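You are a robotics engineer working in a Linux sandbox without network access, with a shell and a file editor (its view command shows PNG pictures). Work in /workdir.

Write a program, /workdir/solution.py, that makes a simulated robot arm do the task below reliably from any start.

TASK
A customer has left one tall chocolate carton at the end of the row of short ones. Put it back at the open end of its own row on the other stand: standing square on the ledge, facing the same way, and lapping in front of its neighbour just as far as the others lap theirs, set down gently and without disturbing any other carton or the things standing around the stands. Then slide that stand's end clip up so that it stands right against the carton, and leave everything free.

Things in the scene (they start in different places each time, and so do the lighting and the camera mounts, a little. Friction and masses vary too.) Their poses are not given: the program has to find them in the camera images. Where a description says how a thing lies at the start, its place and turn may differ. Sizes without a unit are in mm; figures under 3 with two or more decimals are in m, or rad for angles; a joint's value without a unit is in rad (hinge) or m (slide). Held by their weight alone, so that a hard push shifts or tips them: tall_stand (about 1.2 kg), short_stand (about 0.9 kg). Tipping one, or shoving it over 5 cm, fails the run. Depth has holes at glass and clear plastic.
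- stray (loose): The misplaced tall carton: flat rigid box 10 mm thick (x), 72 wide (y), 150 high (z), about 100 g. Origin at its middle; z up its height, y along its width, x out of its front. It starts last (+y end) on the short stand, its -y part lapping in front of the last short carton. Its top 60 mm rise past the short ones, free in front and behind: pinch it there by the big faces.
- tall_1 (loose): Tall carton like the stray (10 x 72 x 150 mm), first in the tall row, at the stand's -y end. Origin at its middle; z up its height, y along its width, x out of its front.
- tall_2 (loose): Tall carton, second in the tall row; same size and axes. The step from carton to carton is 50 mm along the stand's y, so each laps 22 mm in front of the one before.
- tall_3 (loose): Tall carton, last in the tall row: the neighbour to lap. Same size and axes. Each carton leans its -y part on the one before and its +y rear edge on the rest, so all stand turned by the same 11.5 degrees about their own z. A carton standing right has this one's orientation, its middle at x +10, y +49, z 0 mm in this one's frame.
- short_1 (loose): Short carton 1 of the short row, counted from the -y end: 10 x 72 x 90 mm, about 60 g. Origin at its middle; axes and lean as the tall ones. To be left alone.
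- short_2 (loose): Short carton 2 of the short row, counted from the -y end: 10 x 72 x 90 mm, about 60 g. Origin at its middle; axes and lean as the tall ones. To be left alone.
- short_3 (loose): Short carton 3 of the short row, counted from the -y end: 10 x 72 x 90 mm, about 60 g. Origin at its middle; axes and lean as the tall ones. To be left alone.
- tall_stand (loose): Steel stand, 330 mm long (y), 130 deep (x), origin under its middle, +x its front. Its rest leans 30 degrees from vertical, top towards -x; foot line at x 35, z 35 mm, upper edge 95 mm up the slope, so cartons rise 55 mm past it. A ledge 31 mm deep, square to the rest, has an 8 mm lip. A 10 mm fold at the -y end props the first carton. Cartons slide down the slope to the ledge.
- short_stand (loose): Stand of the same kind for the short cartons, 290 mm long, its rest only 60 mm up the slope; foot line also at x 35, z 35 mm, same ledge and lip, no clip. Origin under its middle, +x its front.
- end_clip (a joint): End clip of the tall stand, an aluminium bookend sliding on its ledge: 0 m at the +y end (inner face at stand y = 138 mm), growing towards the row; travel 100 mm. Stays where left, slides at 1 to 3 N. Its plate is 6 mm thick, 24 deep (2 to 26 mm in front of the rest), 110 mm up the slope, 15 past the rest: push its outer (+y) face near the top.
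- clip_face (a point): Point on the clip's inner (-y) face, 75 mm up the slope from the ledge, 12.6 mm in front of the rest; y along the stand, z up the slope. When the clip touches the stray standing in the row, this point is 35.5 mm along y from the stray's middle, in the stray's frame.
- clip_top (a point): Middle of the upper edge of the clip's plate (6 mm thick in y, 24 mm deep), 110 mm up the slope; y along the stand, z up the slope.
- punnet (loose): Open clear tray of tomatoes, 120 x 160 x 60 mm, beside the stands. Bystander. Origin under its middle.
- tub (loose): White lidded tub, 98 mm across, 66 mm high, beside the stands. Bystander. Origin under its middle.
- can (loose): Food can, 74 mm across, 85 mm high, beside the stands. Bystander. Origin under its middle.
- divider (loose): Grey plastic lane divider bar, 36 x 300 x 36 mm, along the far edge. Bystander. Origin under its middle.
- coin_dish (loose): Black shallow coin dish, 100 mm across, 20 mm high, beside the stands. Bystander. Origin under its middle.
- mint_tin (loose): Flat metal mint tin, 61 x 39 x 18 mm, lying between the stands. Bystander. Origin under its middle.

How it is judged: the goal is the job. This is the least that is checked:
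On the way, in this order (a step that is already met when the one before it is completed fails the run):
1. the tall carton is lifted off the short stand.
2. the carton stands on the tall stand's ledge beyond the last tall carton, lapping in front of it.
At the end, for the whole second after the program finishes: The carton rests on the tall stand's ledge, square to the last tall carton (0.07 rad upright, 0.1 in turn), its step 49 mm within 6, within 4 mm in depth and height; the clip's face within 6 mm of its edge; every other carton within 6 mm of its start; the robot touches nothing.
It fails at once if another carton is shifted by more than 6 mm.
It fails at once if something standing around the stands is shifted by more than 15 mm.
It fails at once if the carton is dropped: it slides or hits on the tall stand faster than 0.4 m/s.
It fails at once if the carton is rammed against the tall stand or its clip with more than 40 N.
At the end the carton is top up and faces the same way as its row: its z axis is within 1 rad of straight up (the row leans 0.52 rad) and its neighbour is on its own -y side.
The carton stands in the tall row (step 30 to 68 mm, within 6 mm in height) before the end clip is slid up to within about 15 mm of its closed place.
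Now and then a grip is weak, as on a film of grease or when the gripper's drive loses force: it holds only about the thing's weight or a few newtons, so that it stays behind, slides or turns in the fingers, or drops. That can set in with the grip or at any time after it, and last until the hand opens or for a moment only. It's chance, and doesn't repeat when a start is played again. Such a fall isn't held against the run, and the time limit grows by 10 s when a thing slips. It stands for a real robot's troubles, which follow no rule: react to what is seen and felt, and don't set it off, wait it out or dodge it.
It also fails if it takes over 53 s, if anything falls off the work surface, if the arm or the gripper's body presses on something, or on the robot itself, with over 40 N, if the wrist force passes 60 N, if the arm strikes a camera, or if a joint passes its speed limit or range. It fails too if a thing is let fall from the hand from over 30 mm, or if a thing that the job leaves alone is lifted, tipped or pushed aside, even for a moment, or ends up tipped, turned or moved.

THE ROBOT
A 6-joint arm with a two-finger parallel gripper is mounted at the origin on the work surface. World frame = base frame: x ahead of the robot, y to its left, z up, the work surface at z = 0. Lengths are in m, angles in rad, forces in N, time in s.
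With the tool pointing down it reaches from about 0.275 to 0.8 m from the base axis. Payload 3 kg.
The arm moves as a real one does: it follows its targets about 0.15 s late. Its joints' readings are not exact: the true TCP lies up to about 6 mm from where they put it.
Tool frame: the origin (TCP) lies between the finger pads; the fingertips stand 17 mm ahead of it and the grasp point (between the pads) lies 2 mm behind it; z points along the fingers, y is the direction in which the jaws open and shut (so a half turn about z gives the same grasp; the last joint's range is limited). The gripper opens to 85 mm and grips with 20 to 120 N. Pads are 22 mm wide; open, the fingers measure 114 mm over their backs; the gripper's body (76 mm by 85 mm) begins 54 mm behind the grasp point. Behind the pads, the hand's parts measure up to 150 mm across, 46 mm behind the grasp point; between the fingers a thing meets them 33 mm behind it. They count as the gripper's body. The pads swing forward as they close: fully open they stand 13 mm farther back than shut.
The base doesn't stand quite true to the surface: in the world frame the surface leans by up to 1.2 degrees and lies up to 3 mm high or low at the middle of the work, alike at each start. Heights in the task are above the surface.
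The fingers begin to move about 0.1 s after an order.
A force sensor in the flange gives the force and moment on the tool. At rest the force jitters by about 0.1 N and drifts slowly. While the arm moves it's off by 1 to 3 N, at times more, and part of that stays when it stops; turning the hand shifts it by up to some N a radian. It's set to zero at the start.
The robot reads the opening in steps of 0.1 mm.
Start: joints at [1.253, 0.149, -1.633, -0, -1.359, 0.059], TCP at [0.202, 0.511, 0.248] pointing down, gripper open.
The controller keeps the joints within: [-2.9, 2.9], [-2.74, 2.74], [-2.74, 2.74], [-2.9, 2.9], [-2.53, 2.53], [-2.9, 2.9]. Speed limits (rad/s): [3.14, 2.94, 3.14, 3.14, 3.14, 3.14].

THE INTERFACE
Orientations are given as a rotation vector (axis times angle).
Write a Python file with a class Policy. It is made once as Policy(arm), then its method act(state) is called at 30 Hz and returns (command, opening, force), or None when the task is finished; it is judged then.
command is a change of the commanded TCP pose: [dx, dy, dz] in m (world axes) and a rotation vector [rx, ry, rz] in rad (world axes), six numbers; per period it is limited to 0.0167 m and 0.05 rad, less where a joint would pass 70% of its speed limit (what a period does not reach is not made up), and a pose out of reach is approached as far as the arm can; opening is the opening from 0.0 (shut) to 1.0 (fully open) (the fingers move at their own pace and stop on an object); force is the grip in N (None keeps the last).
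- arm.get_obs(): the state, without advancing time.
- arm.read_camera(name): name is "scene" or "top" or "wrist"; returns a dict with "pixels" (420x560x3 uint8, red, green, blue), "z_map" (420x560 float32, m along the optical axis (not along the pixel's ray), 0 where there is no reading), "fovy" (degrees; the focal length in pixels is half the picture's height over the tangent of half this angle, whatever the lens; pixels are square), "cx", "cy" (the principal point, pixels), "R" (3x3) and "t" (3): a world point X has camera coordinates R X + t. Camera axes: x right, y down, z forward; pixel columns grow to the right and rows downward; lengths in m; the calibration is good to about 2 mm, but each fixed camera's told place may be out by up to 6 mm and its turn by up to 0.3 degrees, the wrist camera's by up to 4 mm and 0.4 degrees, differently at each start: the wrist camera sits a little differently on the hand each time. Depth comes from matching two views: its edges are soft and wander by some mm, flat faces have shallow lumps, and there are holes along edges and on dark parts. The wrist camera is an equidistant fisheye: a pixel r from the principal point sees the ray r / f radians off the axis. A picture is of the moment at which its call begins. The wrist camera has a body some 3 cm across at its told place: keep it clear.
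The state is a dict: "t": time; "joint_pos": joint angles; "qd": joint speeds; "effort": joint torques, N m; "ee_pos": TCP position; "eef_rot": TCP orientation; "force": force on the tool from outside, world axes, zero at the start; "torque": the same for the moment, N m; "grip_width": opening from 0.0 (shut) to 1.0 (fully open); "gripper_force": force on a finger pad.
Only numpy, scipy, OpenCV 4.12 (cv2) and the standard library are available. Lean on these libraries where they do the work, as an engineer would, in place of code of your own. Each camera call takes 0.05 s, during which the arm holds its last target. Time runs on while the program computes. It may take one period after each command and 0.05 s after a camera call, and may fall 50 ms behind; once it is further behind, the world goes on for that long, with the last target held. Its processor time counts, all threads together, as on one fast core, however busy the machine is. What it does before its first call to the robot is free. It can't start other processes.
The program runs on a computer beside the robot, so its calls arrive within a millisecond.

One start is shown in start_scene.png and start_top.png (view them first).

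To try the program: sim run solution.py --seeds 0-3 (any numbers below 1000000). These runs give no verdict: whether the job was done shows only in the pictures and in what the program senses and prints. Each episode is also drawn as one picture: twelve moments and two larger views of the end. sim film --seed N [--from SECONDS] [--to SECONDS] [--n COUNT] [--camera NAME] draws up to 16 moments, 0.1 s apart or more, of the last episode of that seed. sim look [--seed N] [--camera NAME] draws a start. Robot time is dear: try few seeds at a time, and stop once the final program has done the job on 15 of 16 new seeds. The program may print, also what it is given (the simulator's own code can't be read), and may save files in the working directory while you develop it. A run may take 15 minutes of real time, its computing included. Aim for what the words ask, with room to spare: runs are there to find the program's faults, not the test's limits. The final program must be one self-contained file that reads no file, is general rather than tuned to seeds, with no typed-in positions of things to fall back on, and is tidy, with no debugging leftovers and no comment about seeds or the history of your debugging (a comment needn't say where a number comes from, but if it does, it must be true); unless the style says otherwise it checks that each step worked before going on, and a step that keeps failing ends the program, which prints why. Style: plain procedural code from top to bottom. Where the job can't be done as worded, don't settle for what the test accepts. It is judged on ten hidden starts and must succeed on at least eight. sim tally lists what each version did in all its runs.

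View /workdir/start_scene.png

View /workdir/start_top.png

```bash
cd /workdir; ls -la; sim --help; sim run --help; sim film --help; sim look --help; nproc; python3 -c "import numpy,scipy,cv2;print(numpy.__version__,scipy.__version__)"; pip list 2>/dev/null
```

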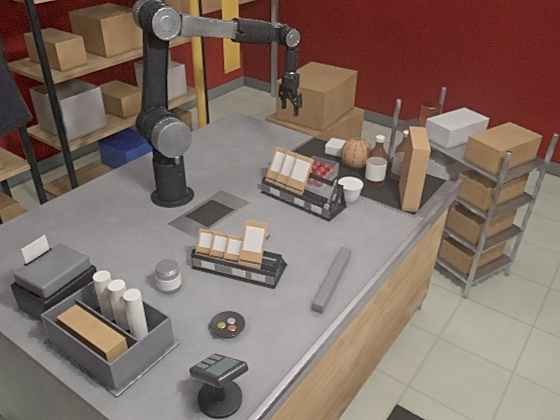

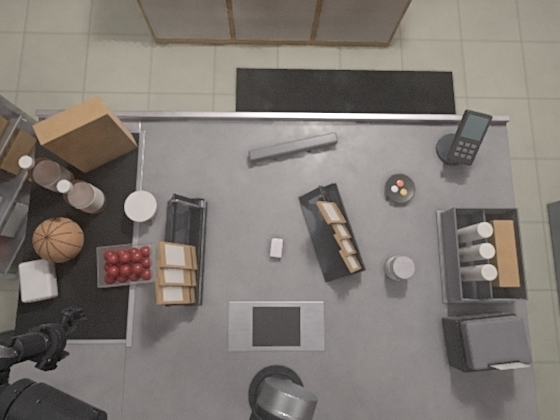

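```text
total 656
drwxr-xr-x  3 agent agent   4096 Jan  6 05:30 .
drwxr-xr-x 23 root  root    4096 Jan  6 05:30 ..
drwxr-xr-x  2 agent agent   4096 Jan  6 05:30 pics
-rw-r--r--  1 agent agent 358251 Jan  1  1970 start_scene.png
-rw-r--r--  1 agent agent 295939 Jan  1  1970 start_top.png
usage: sim [-h] {run,look,film,tally} ...

positional arguments:
  {run,look,film,tally}

options:
  -h, --help            show this help message and exit
usage: sim run [-h] [--seeds SEEDS] [--film] program

positional arguments:
  program

options:
  -h, --help     show this help message and exit
  --seeds SEEDS
  --film
usage: sim film [-h] [--seed SEED] [--from START] [--to STOP] [--n N]
                [--camera CAMERA]

options:
  -h, --help       show this help message and exit
  --seed SEED
  --from START
  --to STOP
  --n N
  --camera CAMERA
usage: sim look [-h] [--seed SEED] [--camera CAMERA]

options:
  -h, --help       show this help message and exit
  --seed SEED
  --camera CAMERA
4
2.3.5 1.16.1
```

```bash
cd /workdir; for s in 0 1 2 3 4 5; do sim look --seed $s --camera top; done; sim look --seed 0 --camera wrist; sim look --seed 0; ls -la pics
```

```text
picture: /workdir/pics/look_1.png
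picture: /workdir/pics/look_2.png
picture: /workdir/pics/look_3.png
picture: /workdir/pics/look_4.png
picture: /workdir/pics/look_5.png
picture: /workdir/pics/look_6.png
picture: /workdir/pics/look_7.png
picture: /workdir/pics/look_8.png
total 2516
drwxr-xr-x 2 agent agent   4096 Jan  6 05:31 .
drwxr-xr-x 3 agent agent   4096 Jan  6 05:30 ..
-rw-r--r-- 1 agent agent 306678 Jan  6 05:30 look_1.png
-rw-r--r-- 1 agent agent 307755 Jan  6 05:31 look_2.png
-rw-r--r-- 1 agent agent 307535 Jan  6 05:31 look_3.png
-rw-r--r-- 1 agent agent 309882 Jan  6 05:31 look_4.png
-rw-r--r-- 1 agent agent 311260 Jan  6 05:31 look_5.png
-rw-r--r-- 1 agent agent 309444 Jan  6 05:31 look_6.png
-rw-r--r-- 1 agent agent 328627 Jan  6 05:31 look_7.png
-rw-r--r-- 1 agent agent 372118 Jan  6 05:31 look_8.png
```

```bash
cd /workdir; python3 -c "
import cv2,numpy as np
im=[cv2.imread(f'pics/look_{i}.png') for i in range(1,9)]
print([i.shape for i in im])
cv2.imwrite('m.png',np.vstack([np.hstack(im[0:3]),np.hstack(im[3:6]),np.hstack(im[6:8]+[im[0]*0])]))"
```

View /workdir/m.png

```text
[(420, 560, 3), (420, 560, 3), (420, 560, 3), (420, 560, 3), (420, 560, 3), (420, 560, 3), (420, 560, 3), (420, 560, 3)]
```

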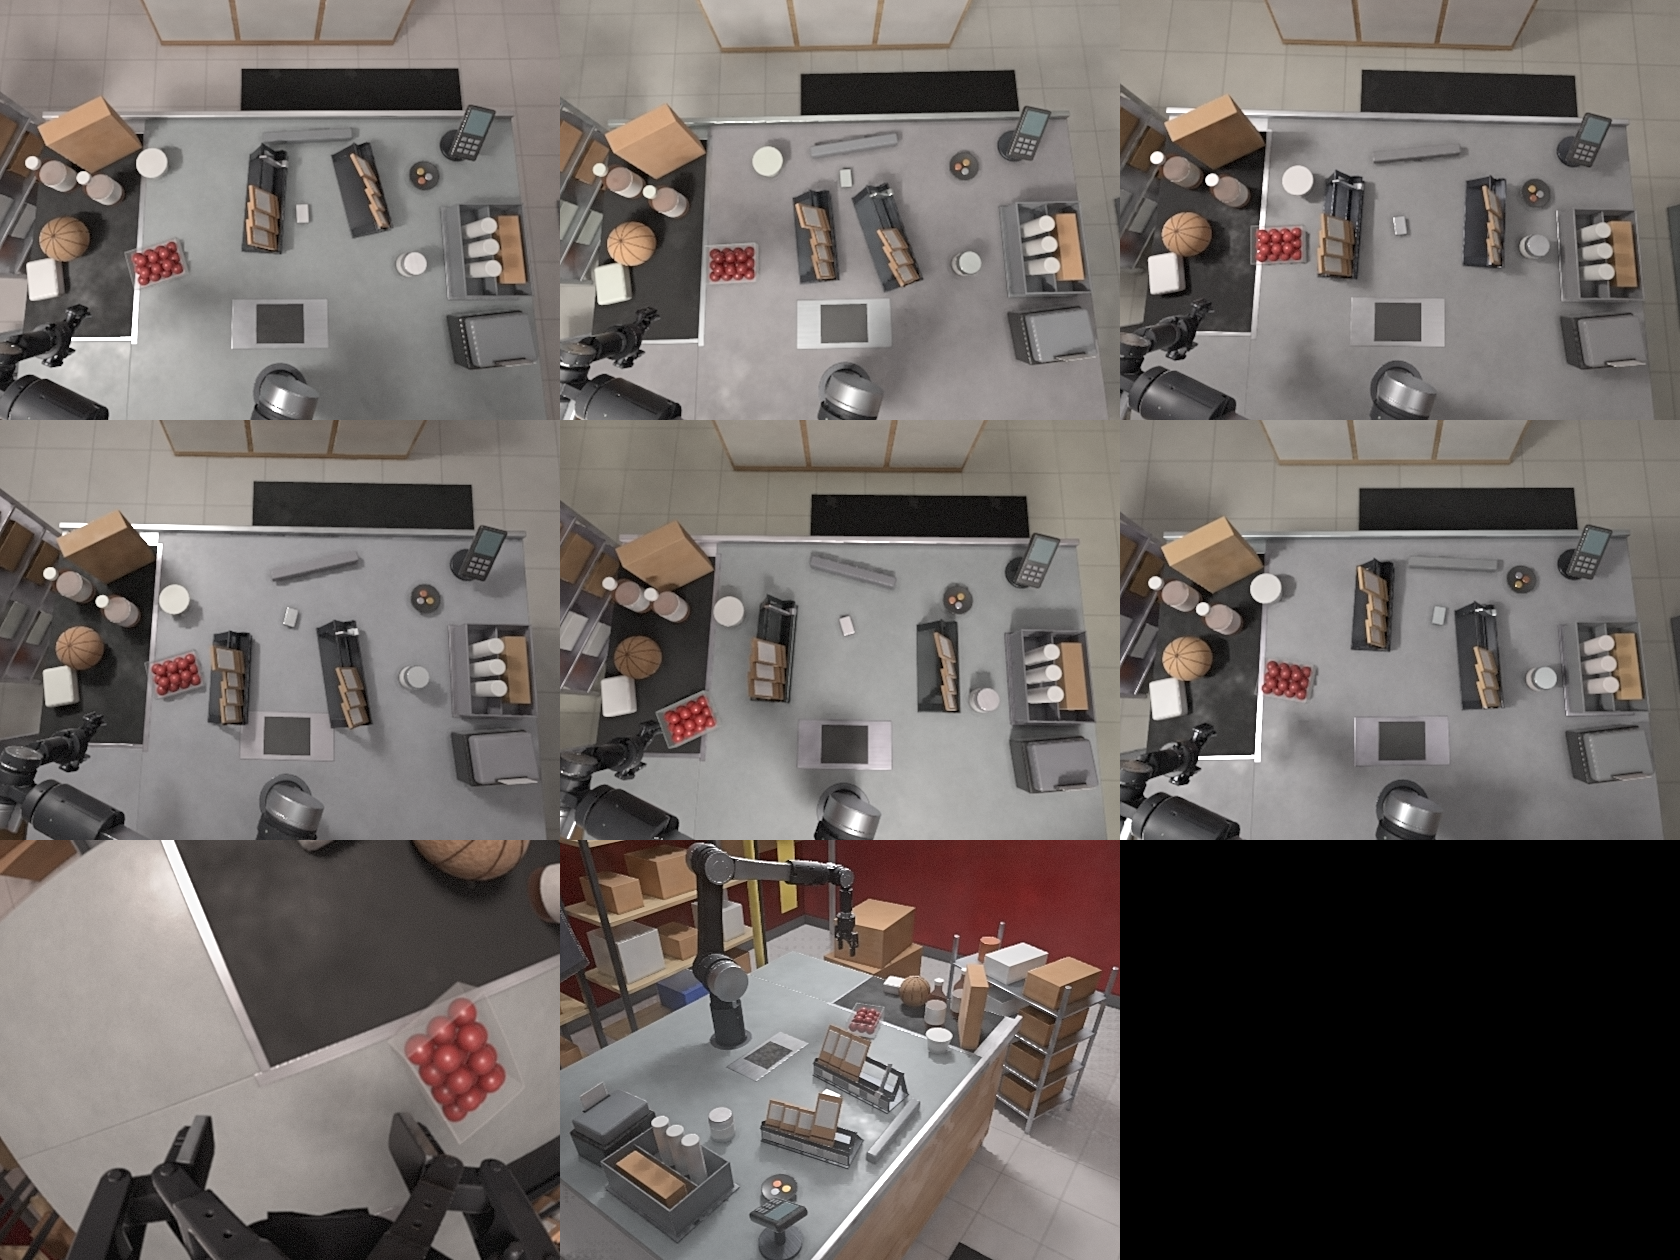

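```bash
cd /workdir; mkdir -p data; cat > dump.py <<'E'
import numpy as np, pickle, time, os
from scipy.spatial.transform import Rotation as Ro
class Policy:
    def __init__(s, arm):
        s.arm=arm
    def act(s, st):
        d={n:s.arm.read_camera(n) for n in ['top','scene','wrist']}
        d['st']=st
        k=len(os.listdir('data'))
        pickle.dump(d,open(f'data/s{k}.pkl','wb'))
        print(k,st)
        for n in ['top','scene','wrist']:
            c=d[n];print(n,c['fovy'],c['cx'],c['cy'],-c['R'].T@c['t'],c['R'])
        return None
E
sim run dump.py --seeds 0-5; ls data
```

```text
seed 0: ran (1.45 s)
  peaks (forces smoothed over 0.04 s; joint_speed as a share of its limit): {'wrist_N': 0.02, 'joint_speed': 0.0}
  printed:
    3 {'t': 0.0, 'joint_pos': array([ 1.25291527e+00,  1.49604678e-01, -1.63353187e+00,  8.65487326e-05,
           -1.35950148e+00,  5.88830943e-02]), 'qd': array([ 0.00062177, -0.00032989, -0.00092339, -0.00045089, -0.00158025,
            0.00017538]), 'effort': array([-5.35655853e-01, -2.53897692e+01,  2.53573042e+01, -7.36225015e-01,
            8.16580522e-03,  2.68281731e-03]), 'ee_pos': array([0.20225158, 0.51122051, 0.24775645]), 'eef_rot': array([ 2.59769386e+00,  1.76578735e+00, -1.38214335e-03]), 'force': array([0., 0., 0.]), 'torque': array([-3.39194408e-05, -4.77257368e-04,  2.88697945e-04]), 'gripper_force': 0.0, 'grip_width': 1.0000585480093676}
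    top 54.81116156488369 276.9746238343132 211.02700189986822 [0.33895517 0.00917722 1.31543471] [[-7.27950279e-03 -9.99973495e-01 -1.31769547e-04]
     [-9.85975125e-01  7.19957035e-03 -1.66736978e-01]
     [ 1.66733507e-01 -1.08384080e-03 -9.86001401e-01]]
    scene 44.434321473675716 282.95026400913775 221.302526293485 [ 1.37756324 -1.15498931  1.10291635] [[ 0.81829772  0.57461598 -0.01432864]
     [ 0.31601746 -0.47057634 -0.82382697]
     [-0.48012686  0.66960763 -0.56666023]]
    wrist 65.70646984690485 278.94592870550076 207.0884771980574 [0.22352815 0.59317984 0.37285847] [[ 9.29477574e-01 -3.68878621e-01  4.68077259e-05]
     [-3.48658974e-01 -8.78487907e-01  3.26643410e-01]
     [-1.20450651e-01 -3.03624045e-01 -9.45147650e-01]]
seed 1: ran (1.45 s)
  peaks (forces smoothed over 0.04 s; joint_speed as a share of its limit): {'wrist_N': 0.02, 'joint_speed': 0.0}
  printed:
    2 {'t': 0.0, 'joint_pos': array([ 1.25292305e+00,  1.49611807e-01, -1.63354272e+00,  7.88061956e-05,
           -1.35949928e+00,  5.89036685e-02]), 'qd': array([-1.07659850e-04,  1.84306739e-04, -7.67818404e-04, -5.57818961e-05,
            4.49523909e-04,  1.09574998e-03]), 'effort': array([-5.34218990e-01, -2.53984579e+01,  2.53605836e+01, -7.35241009e-01,
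            1.54877395e-02,  6.20273881e-03]), 'ee_pos': array([0.20224854, 0.51121764, 0.24774758]), 'eef_rot': array([ 2.59769079e+00,  1.76576405e+00, -1.39451191e-03]), 'force': array([0., 0., 0.]), 'torque': array([0.00553168, 0.00368758, 0.0020844 ]), 'gripper_force': 0.0, 'grip_width': 1.0000585480093676}
    top 54.81116156488369 276.9746238343132 211.02700189986822 [0.32188294 0.01971318 1.3368653 ] [[-0.01992392 -0.99978166 -0.00629774]
     [-0.98449507  0.0207165  -0.17418463]
     [ 0.17427706  0.00272965 -0.98469287]]
    scene 44.434321473675716 282.95026400913775 221.302526293485 [ 1.37957223 -1.17633692  1.06445594] [[ 0.82134637  0.57037609 -0.00782737]
     [ 0.30722947 -0.45389131 -0.8364166 ]
     [-0.4806248   0.68458294 -0.54803832]]
    wrist 65.70646984690485 278.94592870550076 207.0884771980574 [0.2235268  0.59318066 0.37285982] [[ 9.29477574e-01 -3.68878621e-01  4.68077259e-05]
     [-3.48658974e-01 -8.78487907e-01  3.26643410e-01]
     [-1.20450651e-01 -3.03624045e-01 -9.45147650e-01]]
seed 2: ran (1.45 s)
  peaks (forces smoothed over 0.04 s; joint_speed as a share of its limit): {'wrist_N': 0.02, 'joint_speed': 0.0}
  printed:
    1 {'t': 0.0, 'joint_pos': array([ 1.25293352e+00,  1.49612073e-01, -1.63353771e+00,  8.58233764e-05,
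           -1.35950774e+00,  5.89099089e-02]), 'qd': array([-2.39199250e-04, -4.74267862e-04,  8.03702206e-04,  3.68699035e-04,
           -6.15833899e-05, -6.00236575e-04]), 'effort': array([-5.35632050e-01, -2.54042985e+01,  2.53570453e+01, -7.36357105e-01,
            8.76703425e-03, -4.74047327e-03]), 'ee_pos': array([0.20224104, 0.51121984, 0.24774955]), 'eef_rot': array([ 2.59769096e+00,  1.76576940e+00, -1.40571443e-03]), 'force': array([0., 0., 0.]), 'torque': array([-8.49176297e-05,  8.03632871e-04,  6.06014286e-04]), 'gripper_force': 0.0, 'grip_width': 1.0000585480093676}
    top 54.81116156488369 276.9746238343132 211.02700189986822 [0.33341865 0.03665953 1.34196943] [[ 0.01487713 -0.99959921  0.02408499]
     [-0.98526807 -0.01875956 -0.16998501]
     [ 0.17036871 -0.02120128 -0.98515228]]
    scene 44.434321473675716 282.95026400913775 221.302526293485 [ 1.39657711 -1.14880755  1.08830499] [[ 0.820115    0.57104968 -0.03624432]
     [ 0.29946066 -0.4823209  -0.82321921]
     [-0.48758046  0.66428067 -0.56656551]]
    wrist 65.70646984690485 278.94592870550076 207.0884771980574 [0.22352354 0.5931796  0.37286116] [[ 9.29477574e-01 -3.68878621e-01  4.68077259e-05]
     [-3.48658974e-01 -8.78487907e-01  3.26643410e-01]
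     [-1.20450651e-01 -3.03624045e-01 -9.45147650e-01]]
seed 3: ran (1.45 s)
  peaks (forces smoothed over 0.04 s; joint_speed as a share of its limit): {'wrist_N': 0.02, 'joint_speed': 0.0}
  printed:
    0 {'t': 0.0, 'joint_pos': array([ 1.25292597e+00,  1.49610673e-01, -1.63354548e+00,  8.49394172e-05,
           -1.35948881e+00,  5.88995700e-02]), 'qd': array([-0.00041291,  0.00052539,  0.00024836,  0.00057867, -0.00090911,
           -0.00035253]), 'effort': array([-5.41177757e-01, -2.54141114e+01,  2.53555525e+01, -7.28923432e-01,
            1.18937530e-02, -9.17771239e-04]), 'ee_pos': array([0.20224596, 0.5112207 , 0.24774653]), 'eef_rot': array([ 2.59769411e+00,  1.76577720e+00, -1.38926274e-03]), 'force': array([0., 0., 0.]), 'torque': array([-0.00435479,  0.00068208,  0.00331976]), 'gripper_force': 0.0, 'grip_width': 1.0000585480093676}
    top 54.81116156488369 276.9746238343132 211.02700189986822 [0.34646394 0.01985996 1.34258463] [[ 0.02299098 -0.99970561 -0.00775353]
     [-0.9895789  -0.02165401 -0.14235413]
     [ 0.14214433  0.01094559 -0.98978542]]
    scene 44.434321473675716 282.95026400913775 221.302526293485 [ 1.39582686 -1.16425047  1.08956887] [[ 0.8159211   0.57780912 -0.02023302]
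     [ 0.31460452 -0.47306804 -0.82294023]
     [-0.48507397  0.6650889  -0.56776756]]
    wrist 65.70646984690485 278.94592870550076 207.0884771980574 [0.22352688 0.59318006 0.37285939] [[ 9.29477574e-01 -3.68878621e-01  4.68077259e-05]
     [-3.48658974e-01 -8.78487907e-01  3.26643410e-01]
     [-1.20450651e-01 -3.03624045e-01 -9.45147650e-01]]
seed 4: ran (1.45 s)
  peaks (forces smoothed over 0.04 s; joint_speed as a share of its limit): {'wrist_N': 0.02, 'joint_speed': 0.0}
  printed:
    4 {'t': 0.0, 'joint_pos': array([ 1.25292488e+00,  1.49612134e-01, -1.63353991e+00,  9.11764181e-05,
           -1.35949766e+00,  5.88990398e-02]), 'qd': array([-2.09830561e-05,  2.48143538e-04, -1.67100625e-04, -4.82718204e-04,
           -1.18757941e-03,  4.26287761e-04]), 'effort': array([-5.36787593e-01, -2.54094396e+01,  2.53555229e+01, -7.33729501e-01,
            2.84135645e-03, -3.59344421e-03]), 'ee_pos': array([0.20224461, 0.51122057, 0.24774817]), 'eef_rot': array([ 2.59769737e+00,  1.76577586e+00, -1.40099764e-03]), 'force': array([0., 0., 0.]), 'torque': array([ 0.00077251, -0.00144484,  0.00676115]), 'gripper_force': 0.0, 'grip_width': 1.0000585480093676}
    top 54.81116156488369 276.9746238343132 211.02700189986822 [0.32300774 0.00660449 1.34020933] [[ 0.01150837 -0.99983316 -0.01418504]
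     [-0.98443983 -0.0088413  -0.17549945]
     [ 0.17534475  0.01598403 -0.98437733]]
    scene 44.434321473675716 282.95026400913775 221.302526293485 [ 1.3933918  -1.13916705  1.08930207] [[ 0.81204587  0.58301403 -0.02600267]
     [ 0.30612085 -0.46346554 -0.83155861]
     [-0.49686168  0.66730378 -0.55482803]]
    wrist 65.70646984690485 278.94592870550076 207.0884771980574 [0.22352727 0.59318122 0.37285988] [[ 9.29477574e-01 -3.68878621e-01  4.68077259e-05]
     [-3.48658974e-01 -8.78487907e-01  3.26643410e-01]
     [-1.20450651e-01 -3.03624045e-01 -9.45147650e-01]]
seed 5: ran (1.45 s)
  peaks (forces smoothed over 0.04 s; joint_speed as a share of its limit): {'wrist_N': 0.02, 'joint_speed': 0.0}
  printed:
    5 {'t': 0.0, 'joint_pos': array([ 1.25292656e+00,  1.49603886e-01, -1.63354193e+00,  7.30775100e-05,
           -1.35949618e+00,  5.88892661e-02]), 'qd': array([ 0.00038093,  0.00111159, -0.00038132, -0.00095334, -0.00037563,
            0.00015879]), 'effort': array([-5.36132190e-01, -2.54215836e+01,  2.53488862e+01, -7.30675540e-01,
            1.06298321e-03,  3.11722597e-03]), 'ee_pos': array([0.20224885, 0.51121934, 0.24775259]), 'eef_rot': array([ 2.59767620e+00,  1.76579044e+00, -1.37446211e-03]), 'force': array([0., 0., 0.]), 'torque': array([-0.00650687, -0.00228854, -0.00055513]), 'gripper_force': 0.0, 'grip_width': 1.0000585480093676}
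    top 54.81116156488369 276.9746238343132 211.02700189986822 [0.33165187 0.03157183 1.32774608] [[-0.01573469 -0.99978187  0.01373443]
     [-0.98650451  0.01328386 -0.16319431]
     [ 0.16297627 -0.01611689 -0.98649834]]
    scene 44.434321473675716 282.95026400913775 221.302526293485 [ 1.38360496 -1.1671697   1.08864272] [[ 8.16049027e-01  5.77982174e-01  7.69884296e-04]
     [ 3.24156267e-01 -4.56570364e-01 -8.28532569e-01]
     [-4.78525549e-01  6.76372759e-01 -5.59940345e-01]]
    wrist 65.70646984690485 278.94592870550076 207.0884771980574 [0.22352438 0.59317909 0.37286031] [[ 9.29477574e-01 -3.68878621e-01  4.68077259e-05]
     [-3.48658974e-01 -8.78487907e-01  3.26643410e-01]
     [-1.20450651e-01 -3.03624045e-01 -9.45147650e-01]]
6 run
s0.pkl
s1.pkl
s2.pkl
s3.pkl
s4.pkl
s5.pkl
```

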